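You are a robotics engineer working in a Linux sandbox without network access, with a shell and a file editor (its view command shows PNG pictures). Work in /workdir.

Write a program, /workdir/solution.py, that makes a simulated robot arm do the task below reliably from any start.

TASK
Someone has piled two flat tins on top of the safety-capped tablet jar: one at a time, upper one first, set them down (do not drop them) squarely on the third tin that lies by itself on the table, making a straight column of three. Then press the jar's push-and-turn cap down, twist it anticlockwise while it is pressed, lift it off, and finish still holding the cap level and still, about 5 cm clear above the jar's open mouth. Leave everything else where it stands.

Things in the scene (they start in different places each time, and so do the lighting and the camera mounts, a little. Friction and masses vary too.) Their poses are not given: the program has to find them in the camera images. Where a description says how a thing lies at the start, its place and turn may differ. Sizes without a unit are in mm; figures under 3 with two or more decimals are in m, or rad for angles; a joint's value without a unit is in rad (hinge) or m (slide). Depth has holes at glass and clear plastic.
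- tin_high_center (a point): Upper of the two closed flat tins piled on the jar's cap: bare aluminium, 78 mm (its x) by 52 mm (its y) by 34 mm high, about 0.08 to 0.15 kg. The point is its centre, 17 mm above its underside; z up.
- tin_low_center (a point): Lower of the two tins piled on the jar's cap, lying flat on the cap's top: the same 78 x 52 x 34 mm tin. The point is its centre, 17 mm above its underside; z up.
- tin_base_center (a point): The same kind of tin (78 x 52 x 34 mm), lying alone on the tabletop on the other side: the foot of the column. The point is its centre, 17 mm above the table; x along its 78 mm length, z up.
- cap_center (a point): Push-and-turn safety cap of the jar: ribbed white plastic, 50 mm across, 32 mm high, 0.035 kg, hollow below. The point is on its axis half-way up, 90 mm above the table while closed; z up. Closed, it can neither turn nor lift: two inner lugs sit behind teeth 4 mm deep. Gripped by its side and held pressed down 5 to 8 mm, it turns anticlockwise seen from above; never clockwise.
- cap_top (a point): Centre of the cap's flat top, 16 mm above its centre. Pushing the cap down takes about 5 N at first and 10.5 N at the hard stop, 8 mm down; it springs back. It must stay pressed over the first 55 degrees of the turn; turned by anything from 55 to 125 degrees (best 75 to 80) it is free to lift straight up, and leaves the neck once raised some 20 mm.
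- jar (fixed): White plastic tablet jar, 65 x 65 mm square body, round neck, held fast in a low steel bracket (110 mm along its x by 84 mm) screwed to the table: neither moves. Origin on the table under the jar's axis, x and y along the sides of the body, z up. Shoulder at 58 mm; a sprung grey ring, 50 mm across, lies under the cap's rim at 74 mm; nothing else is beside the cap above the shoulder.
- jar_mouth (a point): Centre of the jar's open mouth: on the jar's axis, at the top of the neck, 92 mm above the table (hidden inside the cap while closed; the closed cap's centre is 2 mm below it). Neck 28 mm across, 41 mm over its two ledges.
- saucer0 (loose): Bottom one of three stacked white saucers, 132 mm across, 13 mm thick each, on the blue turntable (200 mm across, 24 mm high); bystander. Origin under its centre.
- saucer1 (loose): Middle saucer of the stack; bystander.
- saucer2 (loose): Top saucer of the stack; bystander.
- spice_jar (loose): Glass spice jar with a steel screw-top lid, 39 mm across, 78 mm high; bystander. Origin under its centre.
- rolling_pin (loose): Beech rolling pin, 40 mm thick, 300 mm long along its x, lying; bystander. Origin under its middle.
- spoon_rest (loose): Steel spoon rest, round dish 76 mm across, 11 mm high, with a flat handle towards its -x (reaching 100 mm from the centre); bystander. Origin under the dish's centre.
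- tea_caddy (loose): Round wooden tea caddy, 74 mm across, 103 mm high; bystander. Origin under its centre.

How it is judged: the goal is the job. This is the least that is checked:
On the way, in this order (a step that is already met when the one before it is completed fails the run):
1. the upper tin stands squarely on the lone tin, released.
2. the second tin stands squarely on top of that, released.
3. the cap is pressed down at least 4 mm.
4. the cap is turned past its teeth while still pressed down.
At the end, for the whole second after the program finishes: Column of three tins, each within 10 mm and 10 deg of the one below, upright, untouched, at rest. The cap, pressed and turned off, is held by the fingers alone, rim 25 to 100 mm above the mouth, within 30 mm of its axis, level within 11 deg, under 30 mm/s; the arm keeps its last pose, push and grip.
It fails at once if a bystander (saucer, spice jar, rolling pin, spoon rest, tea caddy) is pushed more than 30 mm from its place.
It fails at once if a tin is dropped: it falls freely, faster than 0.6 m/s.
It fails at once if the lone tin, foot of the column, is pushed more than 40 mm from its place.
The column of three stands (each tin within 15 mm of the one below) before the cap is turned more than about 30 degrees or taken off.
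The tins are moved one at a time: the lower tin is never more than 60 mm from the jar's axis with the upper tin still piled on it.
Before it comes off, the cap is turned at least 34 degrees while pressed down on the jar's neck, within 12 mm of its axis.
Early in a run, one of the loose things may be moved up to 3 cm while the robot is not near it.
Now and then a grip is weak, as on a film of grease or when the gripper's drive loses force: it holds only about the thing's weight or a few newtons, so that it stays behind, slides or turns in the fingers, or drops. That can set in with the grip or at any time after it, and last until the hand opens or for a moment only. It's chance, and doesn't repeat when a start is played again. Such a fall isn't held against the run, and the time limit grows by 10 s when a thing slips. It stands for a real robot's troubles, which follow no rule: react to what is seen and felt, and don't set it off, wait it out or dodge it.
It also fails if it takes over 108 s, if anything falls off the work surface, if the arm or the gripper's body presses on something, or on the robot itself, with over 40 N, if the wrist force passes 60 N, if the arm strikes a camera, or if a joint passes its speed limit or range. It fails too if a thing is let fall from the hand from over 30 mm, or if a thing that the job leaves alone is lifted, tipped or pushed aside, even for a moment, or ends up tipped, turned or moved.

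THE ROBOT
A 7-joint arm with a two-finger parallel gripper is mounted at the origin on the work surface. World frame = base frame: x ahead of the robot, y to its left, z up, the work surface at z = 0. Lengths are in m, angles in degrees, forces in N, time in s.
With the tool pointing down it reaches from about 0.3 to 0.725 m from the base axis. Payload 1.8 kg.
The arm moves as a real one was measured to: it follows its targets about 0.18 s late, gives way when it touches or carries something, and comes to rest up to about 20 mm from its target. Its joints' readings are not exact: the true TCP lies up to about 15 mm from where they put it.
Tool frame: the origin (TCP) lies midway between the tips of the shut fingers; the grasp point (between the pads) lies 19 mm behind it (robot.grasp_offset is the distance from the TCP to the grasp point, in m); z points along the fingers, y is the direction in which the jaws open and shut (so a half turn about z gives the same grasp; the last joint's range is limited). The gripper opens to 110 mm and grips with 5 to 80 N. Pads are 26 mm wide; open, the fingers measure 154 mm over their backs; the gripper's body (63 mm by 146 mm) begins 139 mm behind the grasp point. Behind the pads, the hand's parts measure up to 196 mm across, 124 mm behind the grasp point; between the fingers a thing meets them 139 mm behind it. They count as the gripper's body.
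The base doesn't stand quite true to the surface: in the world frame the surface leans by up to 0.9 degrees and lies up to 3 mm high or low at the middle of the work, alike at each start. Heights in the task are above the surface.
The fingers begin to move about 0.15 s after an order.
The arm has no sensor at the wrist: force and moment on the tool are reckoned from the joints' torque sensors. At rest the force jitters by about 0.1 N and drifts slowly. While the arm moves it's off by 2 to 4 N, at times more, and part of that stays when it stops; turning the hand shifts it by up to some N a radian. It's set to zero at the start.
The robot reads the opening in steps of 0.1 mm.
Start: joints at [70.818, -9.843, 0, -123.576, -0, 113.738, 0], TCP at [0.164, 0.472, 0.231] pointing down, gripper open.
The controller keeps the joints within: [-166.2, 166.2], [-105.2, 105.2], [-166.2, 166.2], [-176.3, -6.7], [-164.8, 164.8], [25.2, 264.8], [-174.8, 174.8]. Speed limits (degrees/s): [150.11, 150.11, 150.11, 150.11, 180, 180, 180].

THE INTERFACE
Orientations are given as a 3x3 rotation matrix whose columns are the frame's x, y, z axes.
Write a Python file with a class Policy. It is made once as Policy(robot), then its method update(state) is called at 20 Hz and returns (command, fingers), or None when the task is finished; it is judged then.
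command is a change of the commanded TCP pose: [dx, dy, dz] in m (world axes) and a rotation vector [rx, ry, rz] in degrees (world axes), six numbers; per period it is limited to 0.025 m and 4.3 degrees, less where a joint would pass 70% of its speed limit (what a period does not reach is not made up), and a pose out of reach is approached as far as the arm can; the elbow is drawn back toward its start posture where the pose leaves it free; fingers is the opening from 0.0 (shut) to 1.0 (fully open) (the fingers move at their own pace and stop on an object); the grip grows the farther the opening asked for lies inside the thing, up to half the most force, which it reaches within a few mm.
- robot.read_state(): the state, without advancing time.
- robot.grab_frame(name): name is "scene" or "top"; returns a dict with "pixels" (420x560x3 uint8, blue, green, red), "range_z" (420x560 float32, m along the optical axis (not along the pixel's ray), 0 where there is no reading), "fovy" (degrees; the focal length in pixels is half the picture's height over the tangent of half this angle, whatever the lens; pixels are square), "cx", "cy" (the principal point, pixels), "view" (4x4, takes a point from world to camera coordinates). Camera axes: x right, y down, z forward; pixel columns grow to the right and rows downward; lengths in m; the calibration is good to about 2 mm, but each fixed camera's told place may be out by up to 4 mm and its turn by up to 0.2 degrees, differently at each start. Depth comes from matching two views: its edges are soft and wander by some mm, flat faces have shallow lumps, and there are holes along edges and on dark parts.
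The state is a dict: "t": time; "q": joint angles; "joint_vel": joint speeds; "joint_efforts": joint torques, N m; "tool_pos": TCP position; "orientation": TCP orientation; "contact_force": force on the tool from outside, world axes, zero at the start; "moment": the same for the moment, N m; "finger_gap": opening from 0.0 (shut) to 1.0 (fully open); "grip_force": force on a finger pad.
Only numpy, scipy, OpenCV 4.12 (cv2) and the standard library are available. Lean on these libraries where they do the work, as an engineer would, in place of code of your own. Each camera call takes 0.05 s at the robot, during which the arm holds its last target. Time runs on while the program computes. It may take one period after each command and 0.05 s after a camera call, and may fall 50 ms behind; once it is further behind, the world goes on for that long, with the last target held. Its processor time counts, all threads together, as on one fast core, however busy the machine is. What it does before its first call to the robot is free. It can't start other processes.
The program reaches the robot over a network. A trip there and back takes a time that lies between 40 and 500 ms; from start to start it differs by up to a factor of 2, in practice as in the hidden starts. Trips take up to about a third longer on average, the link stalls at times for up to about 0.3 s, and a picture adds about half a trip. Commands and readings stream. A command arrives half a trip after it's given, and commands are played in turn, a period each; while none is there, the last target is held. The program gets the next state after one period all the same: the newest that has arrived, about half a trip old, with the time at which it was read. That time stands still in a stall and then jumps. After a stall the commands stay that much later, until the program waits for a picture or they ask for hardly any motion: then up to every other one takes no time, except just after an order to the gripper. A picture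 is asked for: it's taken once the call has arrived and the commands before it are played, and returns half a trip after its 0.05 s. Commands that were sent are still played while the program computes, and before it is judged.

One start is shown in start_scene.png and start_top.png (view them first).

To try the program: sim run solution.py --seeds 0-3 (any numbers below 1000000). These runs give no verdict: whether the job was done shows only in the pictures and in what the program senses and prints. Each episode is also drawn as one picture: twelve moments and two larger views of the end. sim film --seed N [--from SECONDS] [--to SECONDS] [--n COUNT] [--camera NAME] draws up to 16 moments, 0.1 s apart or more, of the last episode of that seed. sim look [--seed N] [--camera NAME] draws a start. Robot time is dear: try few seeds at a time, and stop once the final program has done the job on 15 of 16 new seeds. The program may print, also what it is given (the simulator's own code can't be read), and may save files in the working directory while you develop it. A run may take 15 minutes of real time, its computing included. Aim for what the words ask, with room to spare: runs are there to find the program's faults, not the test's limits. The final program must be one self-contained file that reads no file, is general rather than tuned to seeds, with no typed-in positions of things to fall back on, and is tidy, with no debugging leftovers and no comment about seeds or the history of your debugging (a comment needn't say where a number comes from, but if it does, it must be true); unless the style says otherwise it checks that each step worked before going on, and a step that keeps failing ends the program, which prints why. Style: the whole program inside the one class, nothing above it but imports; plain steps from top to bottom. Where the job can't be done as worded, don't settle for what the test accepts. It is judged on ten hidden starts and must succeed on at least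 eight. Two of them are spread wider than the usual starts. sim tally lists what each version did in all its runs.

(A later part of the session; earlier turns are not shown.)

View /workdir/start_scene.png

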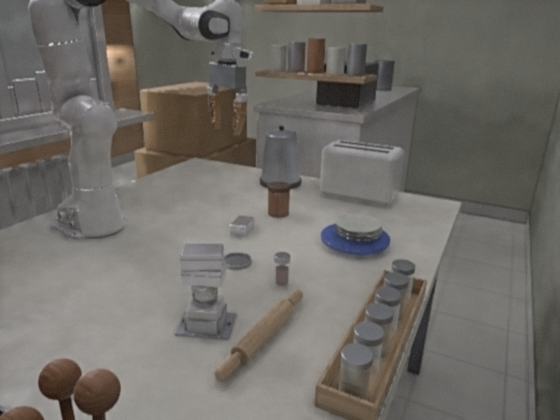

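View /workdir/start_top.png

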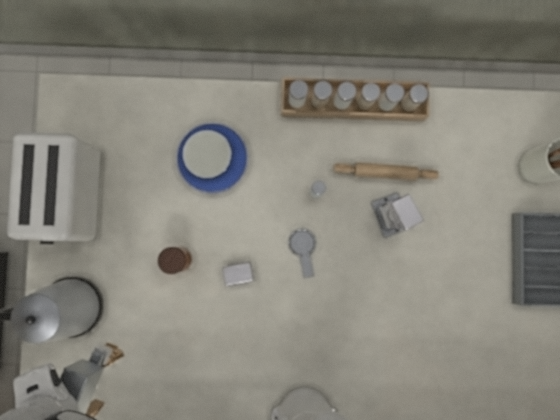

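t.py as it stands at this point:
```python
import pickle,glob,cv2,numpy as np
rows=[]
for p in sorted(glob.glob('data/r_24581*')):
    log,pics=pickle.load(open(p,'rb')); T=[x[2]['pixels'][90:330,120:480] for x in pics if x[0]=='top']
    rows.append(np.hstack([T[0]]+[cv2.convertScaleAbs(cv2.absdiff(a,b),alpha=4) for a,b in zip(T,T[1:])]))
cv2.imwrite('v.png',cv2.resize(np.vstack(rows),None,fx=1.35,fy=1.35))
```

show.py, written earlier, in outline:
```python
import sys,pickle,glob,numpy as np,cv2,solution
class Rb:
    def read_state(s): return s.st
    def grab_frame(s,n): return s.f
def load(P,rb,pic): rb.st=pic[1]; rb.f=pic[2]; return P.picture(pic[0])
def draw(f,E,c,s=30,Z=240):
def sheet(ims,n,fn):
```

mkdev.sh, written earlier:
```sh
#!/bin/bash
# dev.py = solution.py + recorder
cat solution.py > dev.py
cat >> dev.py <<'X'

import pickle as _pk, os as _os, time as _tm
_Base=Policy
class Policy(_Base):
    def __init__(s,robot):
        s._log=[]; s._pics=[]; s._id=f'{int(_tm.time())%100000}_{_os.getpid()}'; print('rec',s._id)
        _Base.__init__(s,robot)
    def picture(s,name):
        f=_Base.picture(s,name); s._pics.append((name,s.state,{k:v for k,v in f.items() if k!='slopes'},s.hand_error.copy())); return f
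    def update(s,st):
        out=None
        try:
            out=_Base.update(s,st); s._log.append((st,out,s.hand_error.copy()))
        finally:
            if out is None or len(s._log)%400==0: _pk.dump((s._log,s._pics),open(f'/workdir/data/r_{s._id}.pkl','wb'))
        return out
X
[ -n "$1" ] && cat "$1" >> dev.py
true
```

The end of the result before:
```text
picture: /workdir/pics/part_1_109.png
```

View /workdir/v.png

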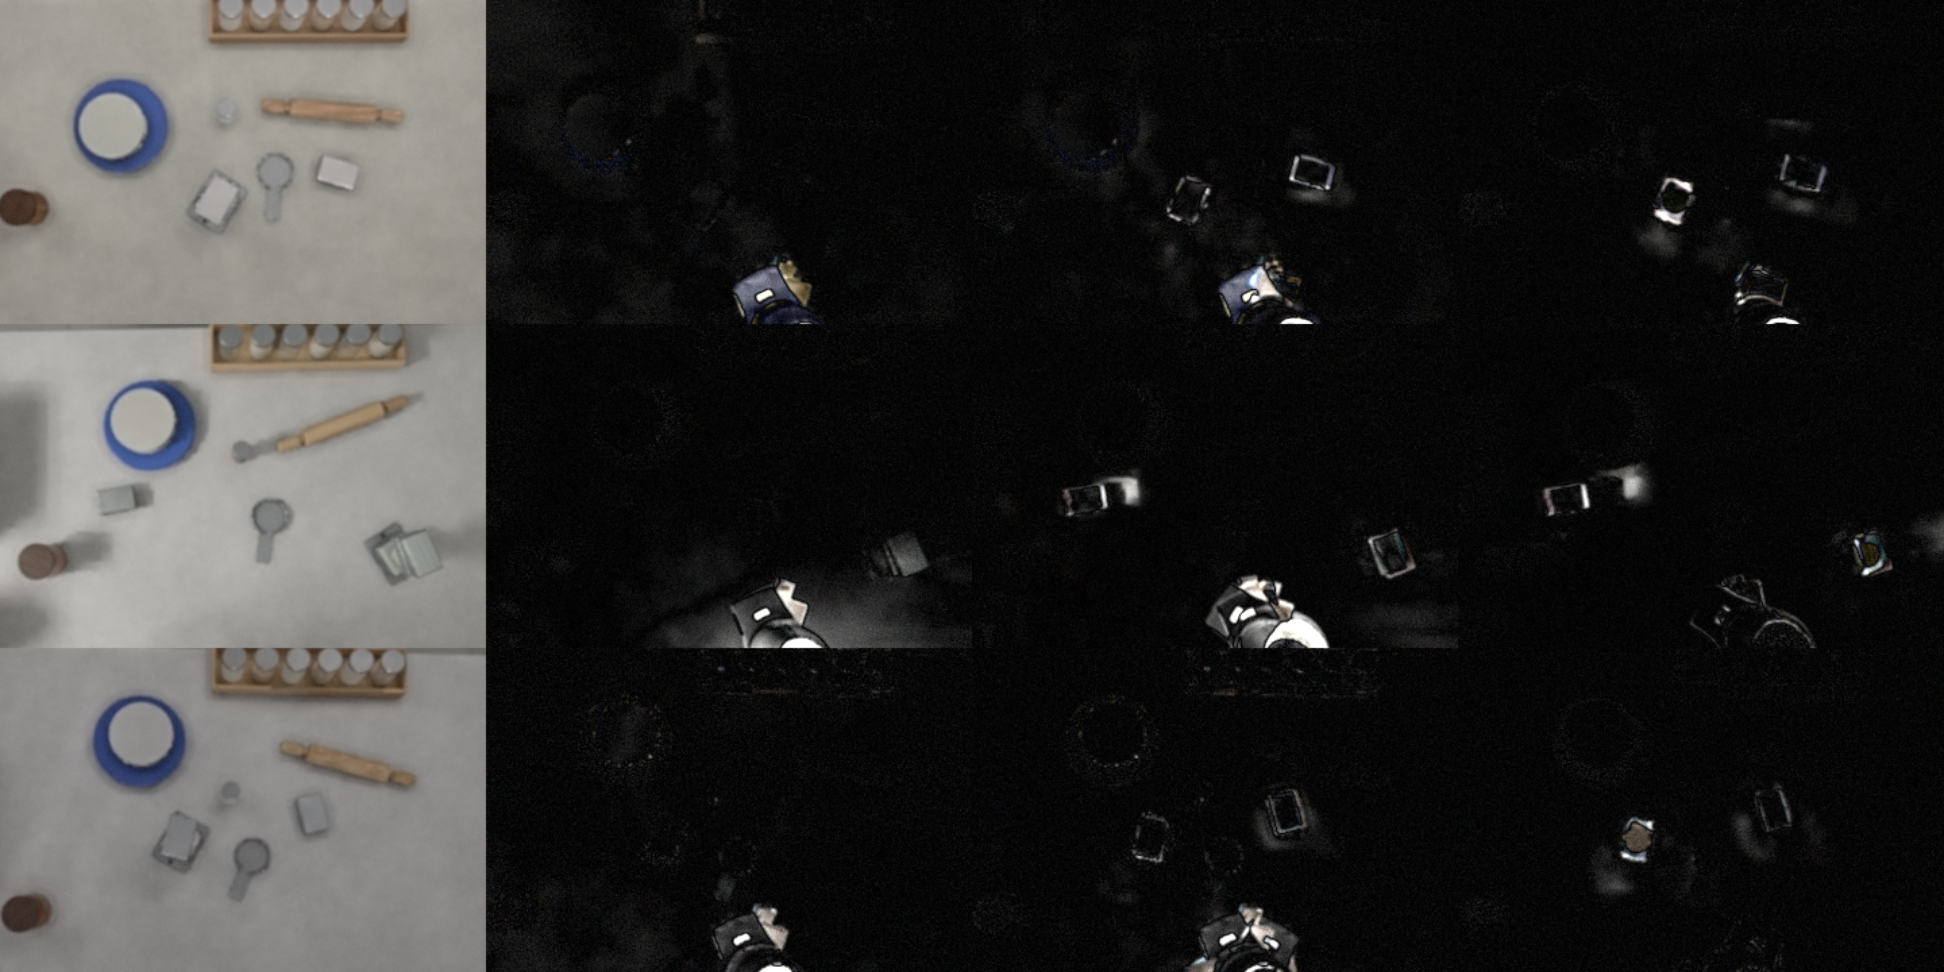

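```bash
cd /workdir; cat > t.py <<'E'
import pickle,glob,cv2,numpy as np
rows=[]
for p in sorted(glob.glob('data/r_24581*')):
    log,pics=pickle.load(open(p,'rb')); T=[x[2]['pixels'][140:400,100:460] for x in pics if x[0]=='scene']
    rows.append(np.hstack([T[0],T[-1],cv2.convertScaleAbs(cv2.absdiff(T[0],T[-1]),alpha=4)]))
cv2.imwrite('v.png',cv2.resize(np.vstack(rows),None,fx=1.6,fy=1.6))
E
python3 t.py
```

View /workdir/v.png

View /workdir/pics/part_1_109.png

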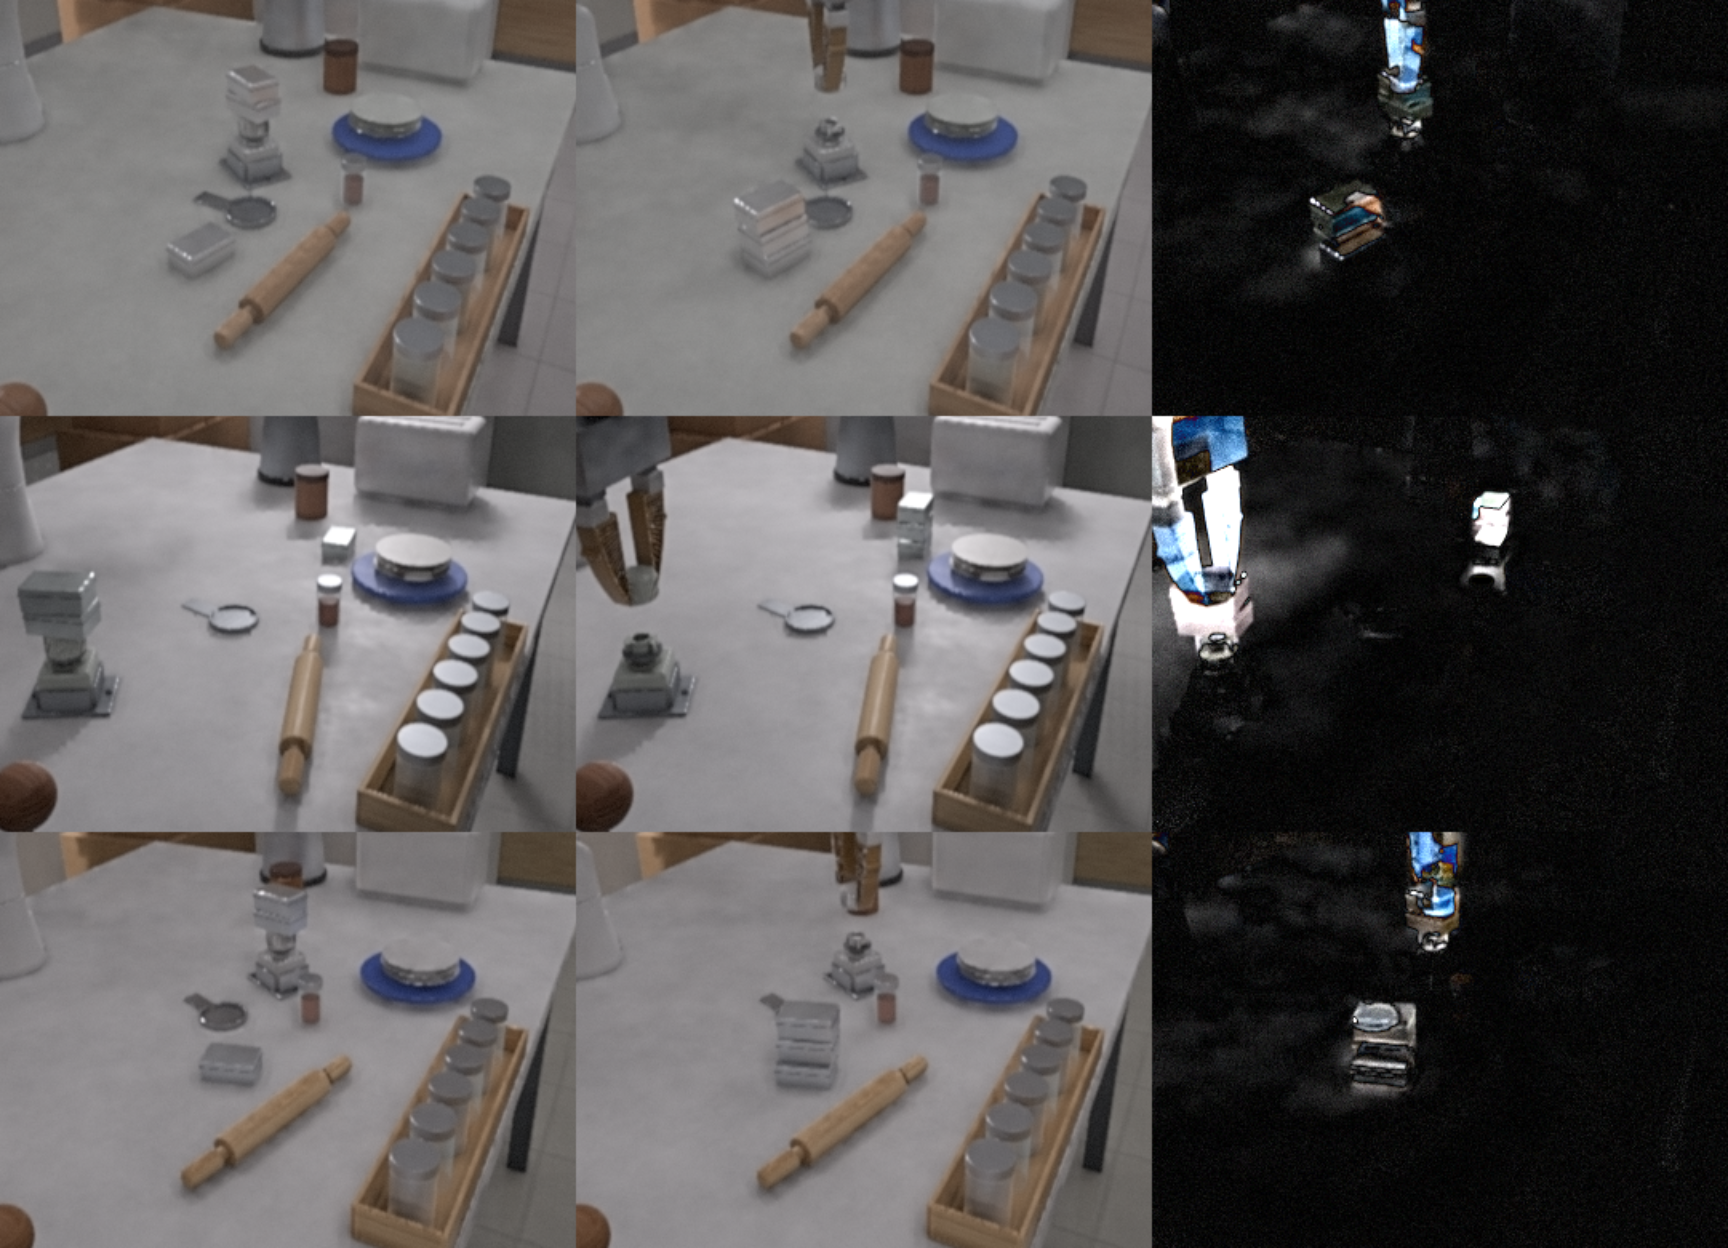

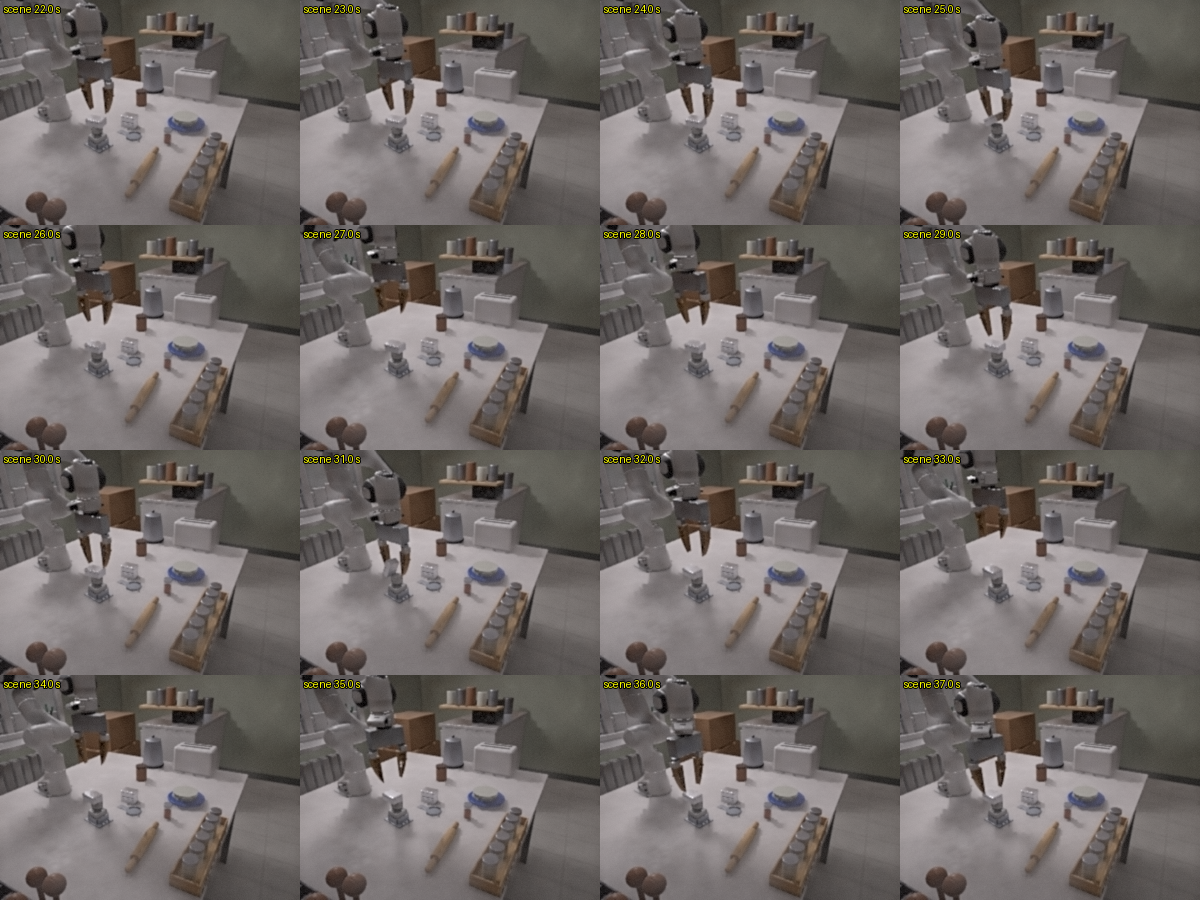

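```bash
cd /workdir; ./mkdev.sh; sim run dev.py --seeds 109; f=$(ls -t data/r_* | head -1); cat > t.py <<'E'
from show import *
np.set_printoptions(precision=1,suppress=True,linewidth=190)
log,pics,rb,P=replay(sys.argv[1]); ims=[]
for x in pics:
    if x[0]!='top' or x[1]['grip_force']>1: continue
    f=load(P,rb,x)
    for t in P.find_tins(f):
        if t.on_jar:
            print(x[1]['t'],t); ims+=[draw(f,P.box_edges(f,t.pos,P.spin(t.yaw),P.TIN),t.pos,28,400),draw(f,[],t.pos,28,400)]
            pts,us=P.work_points(f); g=solution.SimpleNamespace(**vars(f)); g.pixels=cv2.applyColorMap(np.clip((pts[...,2])/.2*255,0,255).astype('u1'),cv2.COLORMAP_TURBO); ims.append(draw(g,[],t.pos,28,400))
sheet(ims,3,'v.png')
E
python3 t.py $f
```

View /workdir/v.png

```text
seed 109: ran (59.4 s, 2.27 s of it while the program computed)
  peaks (forces smoothed over 0.04 s; joint_speed as a share of its limit): {'wrist_N': 25.95, 'joint_speed': 0.42}
  printed:
    rec 27787_30573
     19.7 s  tin 2 is 3.4 mm and 1 deg off the one below
     24.4 s  a finger has met something on the way down
     43.8 s  tin 3 is 0.5 mm and 1 deg off the one below
     52.3 s  cap pressed: the hand sank 8.4 mm
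     54.6 s  cap turned 79 deg
     57.7 s  done: the column stands and the cap is held above the jar
seed 109 drawn, picture: /workdir/pics/film_46_109.png
1 run
0.35 namespace(pos=array([ 0.4, -0.1,  0.2]), yaw=np.float64(6.0), on_jar=True, level=2, score=np.float32(3.4044788))
3.5917 namespace(pos=array([ 0.4, -0.1,  0.2]), yaw=np.float64(6.0), on_jar=True, level=2, score=np.float32(2.3117676))
19.3417 namespace(pos=array([ 0.4, -0.1,  0.1]), yaw=np.float64(-91.0), on_jar=True, level=1, score=np.float32(2.8905773))
26.5167 namespace(pos=array([ 0.4, -0.1,  0.1]), yaw=np.float64(-1.0), on_jar=True, level=1, score=np.float32(2.3164515))
```

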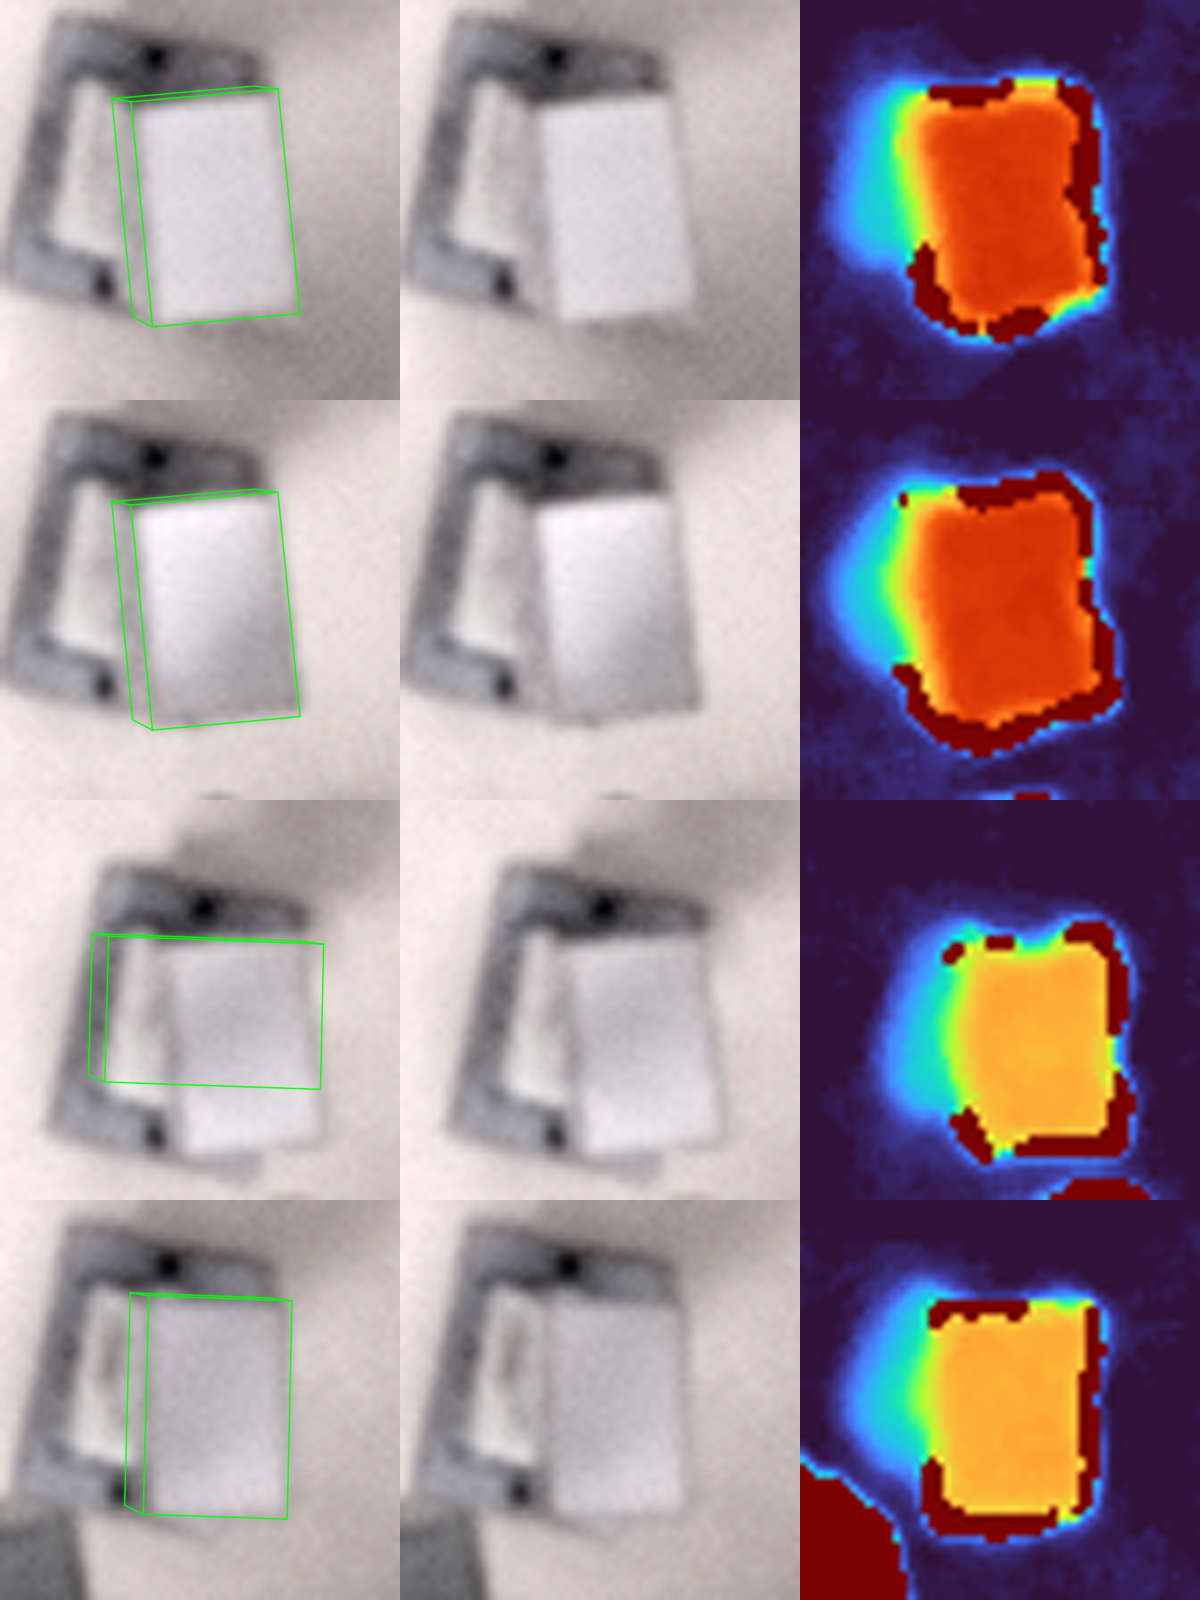

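```bash
cd /workdir && cat -n solution.py
```

```bash
cd /workdir && cat show.py t.py ends.py mkdev.sh; ls data | wc -l; ls -t data | head -5
```

```text
     1	import itertools
     2	from collections import deque
     3	from types import SimpleNamespace
     4	
     5	import cv2
     6	import numpy as np
     7	from scipy import ndimage
     8	from scipy.optimize import least_squares
     9	from scipy.signal import find_peaks
    10	from scipy.spatial.transform import Rotation
    11	
    12	
    13	class Policy:
    14	    """Stacks the two piled tins on the lone one, then presses, turns and lifts the cap.
    15	
    16	    Places are kept in the top camera's world frame. Before each grip and each set-down
    17	    the hand is found in the scene camera, which tells how far off the joints' readings are.
    18	    The steps are generators that yield one command a period. Metres, degrees, newtons.
    19	    """
    20	
    21	    PERIOD = 0.05
    22	    X, Y, UP = np.eye(3)
    23	
    24	    # The things
    25	    TIN = np.array([0.078, 0.052, 0.034])
    26	    CAP_WIDTH, CAP_HEIGHT, CAP_TOP, MOUTH = 0.050, 0.032, 0.106, 0.092
    27	
    28	    # The hand, as it looks in the pictures
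    29	    FULL_OPENING, PAD_WIDTH = 0.110, 0.026
    30	    BODY, BODY_BACK = np.array([0.048, 0.144, 0.070]), 0.191  # its box, and from the TCP to the box's middle
    31	    FINGER = ((0.002, 0.0), (0.029, 0.060), (0.041, 0.120))  # (thickness, height above the tip)
    32	    BODY_READS_NEAR = 0.003  # the box's depth reads this much nearer than a tin's at the same place
    33	    TIP_RISE = 0.009  # fingertips above the underside of what they hold
    34	
    35	    # The arm: modified Denavit-Hartenberg rows (a, d, alpha), and a model of how it gives way
    36	    LINKS = (
    37	        (0, 0.333, 0), (0, 0, -90), (0, 0.316, 90), (0.0825, 0, 90), (-0.0825, 0.384, -90), (0, 0, 90), (0.088, 0, 90),
    38	    )
    39	    FLANGE = 0.107
    40	    JOINT_STIFFNESS = np.diag([40, 30, 50, 25, 35, 25, 10])
    41	    FLANGE_STIFFNESS = np.diag([400, 400, 400, 15, 15, 15])
    42	    FRICTION = np.array([0.2, 0.75, 0.2, 0.85, 0.4, 0.65, 0.35])  # N m
    43	    UNCARRIED_WEIGHT = np.array([0, 4.3, 0, 2.1, 0, 0, 0])  # at the flange, as each joint feels it
    44	
    45	    class Failed(Exception):
    46	        """A step cannot be made to work."""
    47	
    48	    def __init__(self, robot):
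    49	        cv2.setNumThreads(1)
    50	        self.robot = robot
    51	        self.state = robot.read_state()
    52	        self.hand_error = np.zeros(3)  # true TCP less the TCP as read
    53	        self.goal, self.goal_yaw, self.opening = self.tcp(), self.yaw(), self.FULL_OPENING
    54	        self.sent_pos = self.state["tool_pos"] + 0.003 * self.UP  # the arm hangs a little below its target
    55	        self.sent_turn = self.pointing_down(self.goal_yaw)
    56	        self.recent_goals = deque(maxlen=13)
    57	        self.lead, self.trim = np.zeros(6), np.zeros(6)  # modelled and learned offsets of the target from the goal
    58	        self.table = None  # the surface's height is table @ (x, y, 1)
    59	        self.scene_shift = None  # from the top camera's world to the scene camera's
    60	        self.scene_eye = None
    61	        self.lookout = np.array([0.31, 0, 0.23])  # drawn in, so that the arm hides nothing from the top camera
    62	        self.jar = None
    63	        self.column = []  # the tins seen to stand squarely, foot first
    64	        self.column_hand_error = None  # hand_error for the latest set-down on the column
    65	        self.landing_error = np.zeros(3)  # how far set-downs are seen to land from their aim
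    66	        self.view = None  # the latest survey from the top camera
    67	        self.free_force = 0.0  # upward force as last read with the hand free
    68	        self.steps = self.job()
    69	
    70	    def update(self, state):
    71	        self.state = state
    72	        try:
    73	            command = next(self.steps)
    74	        except StopIteration:
    75	            return None
    76	        except self.Failed as reason:
    77	            self.say(f"stopped: {reason}")
    78	            return None
    79	        return command, self.opening / self.FULL_OPENING
    80	
    81	    def say(self, text):
    82	        print(f"{self.state['t']:5.1f} s  {text}")
    83	
    84	    # ------------------------------------------------------------------ the job
    85	
    86	    def job(self):
    87	        yield from self.find_sites()
    88	        yield from self.build_column()
    89	        yield from self.open_jar()
    90	        self.say("done: the column stands and the cap is held above the jar")
    91	
    92	    def find_sites(self):
    93	        """Finds the table, the pile and the lone tin, and ties the two cameras together."""
    94	        for attempt in range(3):
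    95	            if attempt:
    96	                yield from self.draw_back(attempt - 1)
    97	            view = self.picture("top")
    98	            self.table = self.fit_table(view)
    99	            tins = self.find_tins(view)
   100	            piled = [tin for tin in tins if tin.on_jar and tin.level == 2]
   101	            lone = [tin for tin in tins if tin.level == 1 and not tin.on_jar]
   102	            if piled and lone:
   103	                break
   104	        else:
   105	            raise self.Failed("the pile or the lone tin is not to be seen")
   106	        pile, foot = (max(group, key=lambda tin: tin.score) for group in (piled, lone))
   107	        self.jar, self.column = pile.pos, [foot]
   108	        self.compare_cameras(self.picture("scene"), (pile, foot))
   109	        self.lookout = self.spin((self.bearing(pile.pos) + self.bearing(foot.pos)) / 2) @ self.lookout
   110	
   111	    def build_column(self):
   112	        """Looks, does what the column needs next, and looks again."""
   113	        set_down_cleanly = straightened = False
   114	        for _ in range(8):
   115	            top, spare = yield from self.survey()
   116	            if top.level > len(self.column):
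   117	                below = self.column[-1]
   118	                offset, twist = self.apart(top.pos, below.pos), self.wrap(top.yaw - below.yaw)
   119	                self.say(f"tin {top.level} is {offset * 1e3:.1f} mm and {abs(twist):.0f} deg off the one below")
   120	                if set_down_cleanly:
   121	                    learned = 0.5 * np.clip(top.pos - self.aim(), -0.008, 0.008) * (1, 1, 0)
   122	                    self.landing_error += learned
   123	                    self.column_hand_error += learned
   124	                    top.yaw -= 0.7 * twist  # the pads set a tin's yaw more surely than the camera reads it
   125	                    set_down_cleanly = False
   126	                if offset > (0.008 if straightened else 0.006) or abs(twist) > 7:
   127	                    yield from self.straighten(top)
   128	                    straightened = True
   129	                    continue
   130	            self.column[top.level - 1 :] = [top]
   131	            if len(self.column) == 3:
   132	                return
   133	            set_down_cleanly = yield from self.move_tin(spare)
   134	            straightened = False
   135	        raise self.Failed("the column could not be built")
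   136	
   137	    def survey(self):
   138	        """Returns the column's top tin and the tin to be moved next (None once all are on the column)."""
   139	        for attempt in range(3):
   140	            yield from self.draw_back(attempt)
   141	            self.view, scene = self.picture("top"), self.picture("scene")
   142	            tins = [self.sharpen(tin, scene) for tin in self.find_tins(self.view)]
   143	            top = self.column_top(tins)
   144	            if top is None:
   145	                reason = "no tin lies flat on top of the column"
   146	                continue
   147	            piled = [tin for tin in tins if tin.on_jar and self.apart(tin.pos, self.jar) < 0.06]
   148	            piled = [tin for tin in piled if tin.level == 3 - top.level]
   149	            fallen = [tin for tin in tins if tin is not top and tin.level == 1 and not tin.on_jar]
   150	            if piled or fallen or top.level == 3:
   151	                return top, next(iter(piled + fallen), None)
   152	            reason = "the next tin lies flat neither on the jar nor on the table"
   153	        raise self.Failed(reason)
   154	
   155	    def column_top(self, tins):
   156	        near = [tin for tin in tins if not tin.on_jar and self.apart(tin.pos, self.column[0].pos) < 0.045]
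   157	        return max(near, key=lambda tin: tin.level, default=None)
   158	
   159	    def aim(self):
   160	        """Where the middle of the column's next tin belongs: above the last, leaning to the foot."""
   161	        middle = 0.7 * self.column[-1].pos + 0.3 * self.column[0].pos
   162	        return np.r_[middle[:2], self.column[-1].pos[2] + self.TIN[2]]
   163	
   164	    def move_tin(self, tin):
   165	        """Carries a tin to the column. True if it was set down with no sign of a slip."""
   166	        across, width = (0, self.TIN[1]) if tin.on_jar else self.roomiest_grip(tin)
   167	        if not (yield from self.take_hold(tin.pos - self.TIN[2] / 2 * self.UP, tin.yaw + across, width)):
   168	            return False
   169	        origin = self.goal.copy()
   170	        left_on_jar = self.CAP_TOP + (2 - len(self.column)) * self.TIN[2]
   171	        yield from self.rise(self.surface(self.jar) + left_on_jar + self.TIP_RISE + 0.04)
   172	        yield from self.wait(0.2)
   173	        view = self.picture("top")
   174	        if len(self.column) == 1:  # the lone tin may have been shifted meanwhile
   175	            seen = self.column_top(self.find_tins(view))
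   176	            plain = seen is not None and seen.score > 0.7 * self.column[0].score
   177	            if plain and self.apart(seen.pos, self.column[0].pos) > 0.004:
   178	                self.column = [self.sharpen(seen, self.picture("scene"))]
   179	        if not self.still_holding(width):
   180	            return False
   181	        if not self.firm():
   182	            self.say("the grip is weak: putting the tin back")
   183	            yield from self.set_down(origin, width)
   184	            return False
   185	
   186	        spot = self.aim() + (self.TIP_RISE - self.TIN[2] / 2) * self.UP
   187	        yaw = self.reachable_yaw(self.column[-1].yaw + across, spot)
   188	        yield from self.glide(np.r_[spot[:2], self.goal[2]], self.showing_yaw(yaw, spot))
   189	        if not self.still_holding(width):
   190	            return False
   191	        yield from self.glide(spot + 0.045 * self.UP)
   192	        scene = yield from self.find_hand()
   193	        if not self.still_holding(width):
   194	            return False
   195	        in_hand = self.spin(yaw)[:, 0] * self.offset_in_hand(scene, across)
   196	        self.column_hand_error = self.hand_error + in_hand + self.landing_error
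   197	        self.adopt(self.column_hand_error)
   198	        yield from self.glide(spot + 0.04 * self.UP, yaw)
   199	        return (yield from self.set_down(spot, width))
   200	
   201	    def straighten(self, tin):
   202	        """Lifts the column's top tin a little and sets it down again."""
   203	        underside = tin.pos - self.TIN[2] / 2 * self.UP
   204	        if (yield from self.take_hold(underside, tin.yaw, self.TIN[1], self.column_hand_error)):
   205	            spot = self.aim() + (self.TIP_RISE - self.TIN[2] / 2) * self.UP
   206	            yield from self.rise(spot[2] + 0.018)
   207	            yaw = self.goal_yaw + self.wrap(self.column[-1].yaw - self.goal_yaw)
   208	            yield from self.glide(spot + 0.018 * self.UP, yaw)
   209	            yield from self.set_down(spot, self.TIN[1])
   210	
   211	    def set_down(self, spot, width):
   212	        """Lowers the held tin until it is borne, and lets go. True if it sat as it was gripped."""
   213	        if not self.still_holding(width):
   214	            return False
   215	        self.zero_force()
   216	        approach = itertools.chain(self.glide(spot + 0.008 * self.UP, speed=0.08), self.settle(0.0012))
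   217	        touched = yield from self.until(approach, lambda: self.push() > 6 or not self.holding(width))
   218	        if not touched and self.holding(width):
   219	            self.zero_force()
   220	            touched = yield from self.until(self.sink(spot[2] - 0.02, 0.015), self.borne)
   221	        if not self.still_holding(width):
   222	            return False
   223	        if not touched:
   224	            raise self.Failed("nothing bears the tin where it should be set down")
   225	        shifted = self.tcp()[2] > spot[2] + 0.007
   226	        if shifted:
   227	            self.say("the tin has slid or turned in the fingers: bedding it down with a light grip")
   228	            yield from self.move_fingers(width - 0.0002)
   229	            yield from self.glide(spot + 0.003 * self.UP, speed=0.03, touching=True)
   230	            yield from self.wait(0.3, touching=True)
   231	        yield from self.let_go(width)
   232	        return not shifted
   233	
   234	    def open_jar(self):
   235	        """Grips, presses, turns and lifts the cap; after a slip it lets go and begins again."""
   236	        turned = False
   237	        for attempt in range(5):
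   238	            rim = yield from self.locate_cap(look_again=attempt > 0)
   239	            if not turned:
   240	                self.jar = rim
   241	            if not (yield from self.take_hold(rim, self.bearing(rim) - 40, self.CAP_WIDTH)):
   242	                continue
   243	            seat = self.tcp()
   244	            end = np.r_[self.jar[:2], self.surface(self.jar) + self.MOUTH + 0.052 + seat[2] - rim[2]]
   245	            outcome = (yield from self.lift_cap(end)) if turned else "locked"
   246	            if outcome == "locked" and (yield from self.press_cap(seat)):
   247	                # A cap that stopped short of 55 degrees is within the 55 to 125 after 68 more.
   248	                angle, turned = 68 if turned else 80, True
   249	                if (yield from self.turn_cap(angle)):
   250	                    outcome = yield from self.lift_cap(end)
   251	            if outcome == "held":
   252	                return
   253	            yield from self.let_go(self.CAP_WIDTH)
   254	        raise self.Failed("the cap could not be taken off and held")
   255	
   256	    def locate_cap(self, look_again):
   257	        for attempt in range(3):
   258	            if look_again or attempt:
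   259	                yield from self.draw_back(attempt)
   260	                self.view = self.picture("top")
   261	            rim = self.find_cap(self.view)
   262	            if rim is not None:
   263	                return rim
   264	        raise self.Failed("the cap is not to be seen upright, on the jar or on the table")
   265	
   266	    def press_cap(self, seat):
< truncated lines 267-565 >
...2))
   566	                readings = above[window][patch]
   567	                fits = abs(max(sides) - length) < 0.02 and abs(min(sides) - width) < 0.018
   568	                if fits and readings.std() < 0.007 and np.hypot(*middle) < 0.755:
   569	                    yield index, np.r_[middle, self.surface(np.array(middle)) + height], np.median(readings)
   570	
   571	    def find_tins(self, frame):
   572	        """Every tin that lies flat and uncovered: on the table, on the column or on the cap."""
   573	        places = ((False, 1), (False, 2), (False, 3), (True, 1), (True, 2))
   574	        heights = [on_jar * self.CAP_TOP + level * self.TIN[2] for on_jar, level in places]
   575	        tins = []
   576	        for index, lid, height in self.flat_tops(frame, heights, *self.TIN[:2]):
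   577	            if index == 0 and height > heights[0] + 0.004:  # it has fallen onto something low
   578	                lid[2] += height - heights[0]
   579	            yaw = 0.0
   580	            for turns, reach, step in ((np.arange(-90, 90, 6), 0.0105, 0.0015), (np.arange(-5, 6), 0.002, 0.0005)):
   581	                shifts = self.grid(self.X, self.Y, reach, step)
   582	                scores = np.array([self.lid_score(frame, lid, yaw + turn, shifts) for turn in turns])
   583	                turn, shift = np.unravel_index(scores.argmax(), scores.shape)
   584	                lid, yaw = lid + shifts[shift], yaw + turns[turn]
   585	            pos = self.centre_lid(frame, lid, yaw) - self.TIN[2] / 2 * self.UP
   586	            on_jar, level = places[index]
   587	            tins.append(SimpleNamespace(pos=pos, yaw=yaw, on_jar=on_jar, level=level, score=scores.max()))
   588	        return tins
   589	
   590	    def lid_score(self, frame, lid, yaw, shifts):
   591	        """A tin's lid shows as an even face ringed by the two edges of its bevel."""
   592	        corners = np.array([[-1, -1, 0], [1, -1, 0], [1, 1, 0], [-1, 1, 0], [-1, -1, 0]])
   593	        turn = self.spin(yaw)
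   594	        rings = [corners * (self.TIN + grow) / 2 @ turn.T + lid for grow in (-0.005, 0.001)]
   595	        edges = np.concatenate([self.outline(ring) for ring in rings])
   596	        face = self.grid(self.X, self.Y, 1, 1 / 3) * (self.TIN - 0.012) / 2 @ turn.T + lid
   597	        shades = cv2.remap(frame.grey, self.project(frame, face + shifts[:, None])[0], None, cv2.INTER_LINEAR)
   598	        unevenness = np.abs(shades - np.median(shades, axis=1, keepdims=True)).mean(1)
   599	        return self.edge_score(frame, edges, shifts) - 0.15 * unevenness
   600	
   601	    def centre_lid(self, frame, lid, yaw):
   602	        """Places each side of a lid by itself, so that a dark shadow on one side does not pull the middle."""
   603	        turn, outward, shift = self.spin(yaw), np.arange(-0.011, 0.0071, 0.0005), np.zeros(3)
   604	        for axis, side in itertools.product((0, 1), (-1, 1)):
   605	            normal = side * turn[:, axis]
   606	            edge = lid + normal * self.TIN[axis] / 2 + np.outer((-0.4, 0.4), turn[:, 1 - axis]) * self.TIN[1 - axis]
   607	            contrast = self.contrast(frame, edge[None], np.outer(outward, normal))[0].mean((1, 2))
   608	            peaks = find_peaks(contrast, height=max(3, 0.15 * contrast.max()))[0]
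   609	            if len(peaks):
   610	                centroid = np.average(outward, weights=np.maximum(contrast - 2, 0))
   611	                shift += normal * ((outward[peaks[0]] + centroid) / 2 + 0.002) / 2  # an edge shows 2 mm inside the side
   612	        return lid + shift
   613	
   614	    def find_cap(self, frame):
   615	        """The middle of the cap's rim: on the jar, perched on its neck or on the table. None if not seen."""
   616	        heights = (self.CAP_TOP, self.CAP_TOP + 0.016, self.CAP_HEIGHT)
   617	        found = [
   618	            (abs(height - heights[index]), top)
   619	            for index, top, height in self.flat_tops(frame, heights, self.CAP_WIDTH, self.CAP_WIDTH)
   620	            if index == 2 or self.apart(top, self.jar) < 0.035
   621	        ]
   622	        if not found:
   623	            return None
   624	        _, top = min(found, key=lambda each: each[0])
   625	        angles = np.linspace(0, 2 * np.pi, 13)
   626	        ring = np.c_[np.cos(angles), np.sin(angles), 0 * angles] * self.CAP_WIDTH / 2
   627	        shifts = self.grid(self.X, self.Y, 0.008, 0.0005)
   628	        shift = shifts[self.edge_score(frame, self.outline(top + ring), shifts).argmax()]
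   629	        return top + shift - self.CAP_HEIGHT * self.UP
   630	
   631	    # ------------------------------------------------------------------ seeing from the side
   632	
   633	    def match_tin(self, scene, pos, yaw, reach):
   634	        """How far across, up and along its view the scene camera finds a tin from pos; None if hidden."""
   635	        across, upward, _ = self.view_axes(scene, pos)
   636	        shifts = self.grid(across, upward, reach, 0.0006)
   637	        shift = shifts[self.edge_score(scene, self.box_edges(scene, pos, self.spin(yaw), self.TIN), shifts).argmax()]
   638	        farther = self.depth_error(scene, pos + shift, self.spin(yaw), self.TIN)
   639	        return None if farther is None else (shift @ across, shift @ upward, farther)
   640	
   641	    def compare_cameras(self, scene, tins):
   642	        """Sets scene_shift: how far the scene camera puts these tins and the table from where the top camera does."""
   643	        rise = (self.fit_table(scene) - self.table) @ np.r_[(tins[0].pos + tins[1].pos)[:2] / 2, 1]
   644	        directions, amounts, spreads = [self.UP], [rise], [0.0015]
   645	        for tin in tins:
   646	            match = self.match_tin(scene, tin.pos, tin.yaw, 0.015)
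   647	            if match:
   648	                directions += self.view_axes(scene, tin.pos)
   649	                amounts += match
   650	                spreads += (0.0015, 0.002, 0.0025)
   651	        if len(amounts) == 1:
   652	            raise self.Failed("the scene camera sees neither the pile nor the lone tin")
   653	        fit = least_squares(lambda shift: (directions @ shift - amounts) / spreads, np.zeros(3), loss="soft_l1")
   654	        self.scene_shift, self.scene_eye = fit.x, scene.eye
   655	
   656	    def sharpen(self, tin, scene):
   657	        """Corrects a tin's place across the scene camera's view, where that camera is the sharper."""
   658	        match = self.match_tin(scene, tin.pos + self.scene_shift, tin.yaw, 0.0072)
   659	        if match and abs(match[0]) < 0.007:
   660	            tin.pos = tin.pos + 0.6 * match[0] * self.view_axes(scene, tin.pos)[0]
   661	        return tin
   662	
   663	    def find_hand(self):
   664	        """Measures hand_error, by laying the hand's outline over a scene picture. Returns the picture."""
   665	        for _ in range(3):
   666	            yield from self.wait(0.4)
   667	            scene = self.picture("scene")
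   668	            pose, tip = self.state["orientation"], self.state["tool_pos"] + self.scene_shift
   669	            across, upward, along = self.view_axes(scene, tip)
   670	            for rolls, reach, step in (((0,), 0.021, 0.0015), (np.linspace(-3, 3, 13), 0.005, 0.0005)):
   671	                poses = [Rotation.from_rotvec(along * roll, degrees=True).as_matrix() @ pose for roll in rolls]
   672	                shifts = self.grid(across, upward, reach, step)
   673	                scores = np.array([self.edge_score(scene, self.hand_edges(scene, tip, each), shifts) for each in poses])
   674	                roll, shift = np.unravel_index(scores.argmax(), scores.shape)
   675	                pose, tip = poses[roll], tip + shifts[shift]
   676	                farther = self.depth_error(scene, tip - self.BODY_BACK * pose[:, 2], pose, self.BODY)
   677	                tip = tip + along * (farther or 0)
   678	            error = tip + self.BODY_READS_NEAR * along - self.scene_shift - self.state["tool_pos"]
   679	            if farther is not None and np.linalg.norm(error) < 0.026:
   680	                self.adopt(error)
   681	                return scene
   682	        raise self.Failed("the hand is not to be found in the scene camera")
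   683	
   684	    def offset_in_hand(self, scene, across):
   685	        """How far the held tin's middle lies from the pads' middle, along the pads."""
   686	        pose = self.state["orientation"]
   687	        middle = self.tcp() + self.scene_shift + (self.TIN[2] / 2 - self.TIP_RISE) * self.UP
   688	        edges = self.box_edges(scene, middle, pose @ self.spin(across), self.TIN)
   689	        shifts = self.grid(pose[:, 0], pose[:, 2], 0.008, 0.0005)
   690	        best = shifts[self.edge_score(scene, edges, shifts).argmax()]
   691	        return 0.7 * best @ pose[:, 0]
   692	
   693	    def hand_edges(self, frame, tip, pose):
   694	        """The edges of the gripper's box and fingers that face the camera."""
   695	        eye = (frame.eye - tip) @ pose
   696	        half_gap, half_pad = self.gap() / 2, self.PAD_WIDTH / 2
   697	        lines = []
   698	        for side in (-1, 1):
   699	            lines.append([(-half_pad, side * half_gap, 0), (half_pad, side * half_gap, 0)])
   700	            root_width, root = self.FINGER[-1]
   701	            lines.append([(np.sign(eye[0]) * half_pad, side * (half_gap + y), -root) for y in (0, root_width)])
   702	            for x, (low, high) in itertools.product((-half_pad, half_pad), zip(self.FINGER, self.FINGER[1:])):
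   703	                near = x * eye[0] > 0
   704	                if near or side * eye[1] < half_gap:
   705	                    lines.append([(x, side * half_gap, -rise) for _, rise in (low, high)])
   706	                if near or (side * eye[1] - half_gap) * (high[1] - low[1]) + eye[2] * (high[0] - low[0]) > 0:
   707	                    lines.append([(x, side * (half_gap + thickness), -rise) for thickness, rise in (low, high)])
   708	        body = self.box_edges(frame, tip - self.BODY_BACK * pose[:, 2], pose, self.BODY)
   709	        return np.concatenate([body, np.array(lines) @ pose.T + tip])
   710	
   711	    def depth_error(self, frame, middle, pose, size):
   712	        """How much farther from the camera a box's faces are read than expected; None if hidden."""
   713	        along = self.view_axes(frame, middle)[2]
   714	        errors, weights = [], []
   715	        for axis, facing in enumerate(along @ pose):
   716	            face = np.roll(self.grid(self.Y, self.UP, 0.6, 0.1) - np.sign(facing) * self.X, axis, axis=1)
   717	            points = (face * size / 2) @ pose.T + middle
   718	            pixels, expected = self.project(frame, points)
   719	            depth = ndimage.map_coordinates(frame.range_z, pixels.T[::-1], order=0)
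   720	            error = (depth / expected - 1) * np.linalg.norm(points - frame.eye, axis=1)
   721	            error = error[np.abs(error) < 0.035]
   722	            if len(error) > 0.4 * len(points) and abs(facing) > 0.3:
   723	                errors.append(np.median(error))
   724	                weights.append(len(error) * abs(facing) ** 3 / size[axis])
   725	        return np.average(errors, weights=weights) if errors else None
   726	
   727	    # ------------------------------------------------------------------ outlines and geometry
   728	
   729	    def contrast(self, frame, edges, shifts):
   730	        """Contrast across each half of each edge (a pair of world points) at each shift, and the edges' lengths."""
   731	        ends = self.project(frame, edges + shifts[:, None, None])[0]
   732	        run = ends[:, :, 1] - ends[:, :, 0]
   733	        spots = ends[:, :, :1] + run[:, :, None] * np.linspace(0.1, 0.9, 10, dtype=np.float32)[:, None]
   734	        spots = spots.reshape(len(shifts), -1, 2)
   735	        halves = (len(shifts), len(edges), 2, -1, 3)
   736	        dx, dy = (cv2.remap(slope, spots, None, cv2.INTER_LINEAR).reshape(halves).mean(3) for slope in frame.slopes)
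   737	        lengths = np.linalg.norm(run, axis=-1) + 1e-6
   738	        crosswise = dx * run[..., 1, None, None] - dy * run[..., 0, None, None]
   739	        return np.linalg.norm(crosswise, axis=-1) / lengths[..., None], lengths
   740	
   741	    def edge_score(self, frame, edges, shifts):
   742	        """For each shift, how well these edges lie on edges in the picture."""
   743	        contrast, lengths = self.contrast(frame, edges, shifts)
   744	        return np.average(np.sqrt(contrast + 1).mean(-1), axis=1, weights=lengths)
   745	
   746	    @staticmethod
   747	    def box_edges(frame, middle, pose, size):
   748	        """The edges of a box that face the camera."""
   749	        eye = (frame.eye - middle) @ pose / (size / 2)
   750	        edges = []
   751	        for axis, a, b in itertools.product(range(3), (-1, 1), (-1, 1)):
   752	            if a * eye[axis - 2] > 1 or b * eye[axis - 1] > 1:
   753	                edges.append(np.roll([[-1, a, b], [1, a, b]], axis, axis=1))
   754	        return (np.array(edges) * size / 2) @ pose.T + middle
   755	
   756	    @staticmethod
   757	    def outline(points):
   758	        return np.stack([points[:-1], points[1:]], axis=1)
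   759	
   760	    @staticmethod
   761	    def project(frame, points):
   762	        """Pixel places of world points, and their depths."""
   763	        local = points @ frame.view[:3, :3].T + frame.view[:3, 3]
   764	        pixels = local[..., :2] / local[..., 2:] * frame.focal + (frame.cx, frame.cy)
   765	        return pixels.astype(np.float32), local[..., 2]
   766	
   767	    def view_axes(self, frame, pos):
   768	        """Unit vectors across, up and along the camera's line of sight to pos."""
   769	        along = (pos - frame.eye) / np.linalg.norm(pos - frame.eye)
   770	        across = np.cross(along, self.UP) / np.hypot(*along[:2])
   771	        return across, np.cross(across, along), along
   772	
   773	    @staticmethod
   774	    def grid(first, second, reach, step):
   775	        ticks = np.arange(-reach, reach + step / 2, step)
   776	        return (ticks[:, None, None] * first + ticks[:, None] * second).reshape(-1, 3)
   777	
   778	    @staticmethod
   779	    def pointing_down(yaw):
   780	        return Rotation.from_euler("xz", [180, yaw], degrees=True)
   781	
   782	    @staticmethod
   783	    def spin(yaw):
   784	        return Rotation.from_euler("z", yaw, degrees=True).as_matrix()
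   785	
   786	    @staticmethod
   787	    def bearing(vector):
   788	        return np.degrees(np.arctan2(vector[1], vector[0]))
   789	
   790	    @staticmethod
   791	    def apart(first, second):
   792	        return np.linalg.norm((first - second)[:2])
   793	
   794	    @staticmethod
   795	    def wrap(angle):
   796	        """An angle between two tins, for which a half turn changes nothing."""
   797	        return (angle + 90) % 180 - 90
```

```text
import sys,pickle,glob,numpy as np,cv2,solution
class Rb:
    def read_state(s): return s.st
    def grab_frame(s,n): return s.f
def load(P,rb,pic): rb.st=pic[1]; rb.f=pic[2]; return P.picture(pic[0])
def draw(f,E,c,s=30,Z=240):
    pr=lambda p:solution.Policy.project(f,np.asarray(p))[0]
    u,v=pr(c).astype(int); im=cv2.resize(cv2.copyMakeBorder(f.pixels,s,s,s,s,0)[v:v+2*s,u:u+2*s],(Z,Z),interpolation=cv2.INTER_CUBIC)
    im=cv2.normalize(im,None,0,255,cv2.NORM_MINMAX)
    for e in E:
        q=((pr(e)-[u-s,v-s]+.5)*Z/2/s-.5)*16; cv2.line(im,tuple(q[0].astype(int)),tuple(q[1].astype(int)),(0,255,0),1,cv2.LINE_AA,4)
    return im
def sheet(ims,n,fn):
    ims=list(ims)
    while len(ims)%n: ims.append(ims[0]*0)
    cv2.imwrite(fn,np.vstack([np.hstack(ims[i:i+n]) for i in range(0,len(ims),n)]))
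def replay(p):
    log,pics=pickle.load(open(p,'rb')); rb=Rb(); rb.st=log[0][0]; P=solution.Policy(rb)
    g=rb.grab_frame; rb.grab_frame=lambda n:[x for x in pics if x[0]==n][0][2]; list(P.find_sites()); rb.grab_frame=g
    return log,pics,rb,P
if __name__=='__main__':
  H=[];T=[]
  for p in sys.argv[1:]:
    log,pics,rb,P=replay(p)
    for k,pic in enumerate(pics):
        f=load(P,rb,pic)
        if pic[0]=='top':
            t=P.column_top(P.find_tins(f))
            if t: T.append(draw(f,P.box_edges(f,t.pos,P.spin(t.yaw),P.TIN)[:],P.column[0].pos,26,312)); cv2.putText(T[-1],f"{pic[1]['t']:.0f}",(5,20),0,.6,(0,0,255),2)
        elif k>1:
            list(P.find_hand()); tip=P.tcp()+P.scene_shift
            H.append(draw(f,P.hand_edges(f,tip,P.state['orientation']),tip+[0,0,.09],80,400)); cv2.putText(H[-1],f"{pic[1]['t']:.0f}",(5,20),0,.6,(0,0,255),2)
  sheet(H,5,'v0.png'); sheet(T,6,'v1.png')
from show import *
np.set_printoptions(precision=1,suppress=True,linewidth=190)
log,pics,rb,P=replay(sys.argv[1]); ims=[]
for x in pics:
    if x[0]!='top' or x[1]['grip_force']>1: continue
    f=load(P,rb,x)
    for t in P.find_tins(f):
        if t.on_jar:
            print(x[1]['t'],t); ims+=[draw(f,P.box_edges(f,t.pos,P.spin(t.yaw),P.TIN),t.pos,28,400),draw(f,[],t.pos,28,400)]
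            pts,us=P.work_points(f); g=solution.SimpleNamespace(**vars(f)); g.pixels=cv2.applyColorMap(np.clip((pts[...,2])/.2*255,0,255).astype('u1'),cv2.COLORMAP_TURBO); ims.append(draw(g,[],t.pos,28,400))
sheet(ims,3,'v.png')
import sys,glob,cv2,numpy as np,os
ims=[]
for s in range(int(sys.argv[1]),int(sys.argv[2])+1):
    p=max(glob.glob(f'pics/film_*_{s}.png'),key=os.path.getmtime); im=cv2.imread(p)[675:,600:][90:370,70:430]
    im=cv2.resize(im,None,fx=1.8,fy=1.8,interpolation=cv2.INTER_CUBIC); im=cv2.convertScaleAbs(im,alpha=1.7,beta=-70); cv2.putText(im,str(s),(5,25),0,.8,(0,255,255),2); ims.append(im)
while len(ims)%3: ims.append(ims[0]*0)
cv2.imwrite('v.png',np.vstack([np.hstack(ims[i:i+3]) for i in range(0,len(ims),3)]))
#!/bin/bash
# dev.py = solution.py + recorder
cat solution.py > dev.py
cat >> dev.py <<'X'

import pickle as _pk, os as _os, time as _tm
_Base=Policy
class Policy(_Base):
    def __init__(s,robot):
        s._log=[]; s._pics=[]; s._id=f'{int(_tm.time())%100000}_{_os.getpid()}'; print('rec',s._id)
        _Base.__init__(s,robot)
    def picture(s,name):
        f=_Base.picture(s,name); s._pics.append((name,s.state,{k:v for k,v in vars(f).items() if k in('pixels','range_z','fovy','cx','cy','view')},s.hand_error.copy())); return f
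    def update(s,st):
        out=None
        try:
            out=_Base.update(s,st); s._log.append((st,out,s.hand_error.copy(),s.goal.copy(),s.goal_yaw,s.trim.copy(),s.lead.copy()))
        finally:
            if out is None or len(s._log)%400==0: _pk.dump((s._log,s._pics),open(f'/workdir/data/r_{s._id}.pkl','wb'))
        return out
X
[ -n "$1" ] && cat "$1" >> dev.py
true
31
r_27787_30573.pkl
r_27013_2333.pkl
r_27013_2334.pkl
r_26882_31703.pkl
r_26882_31702.pkl
```

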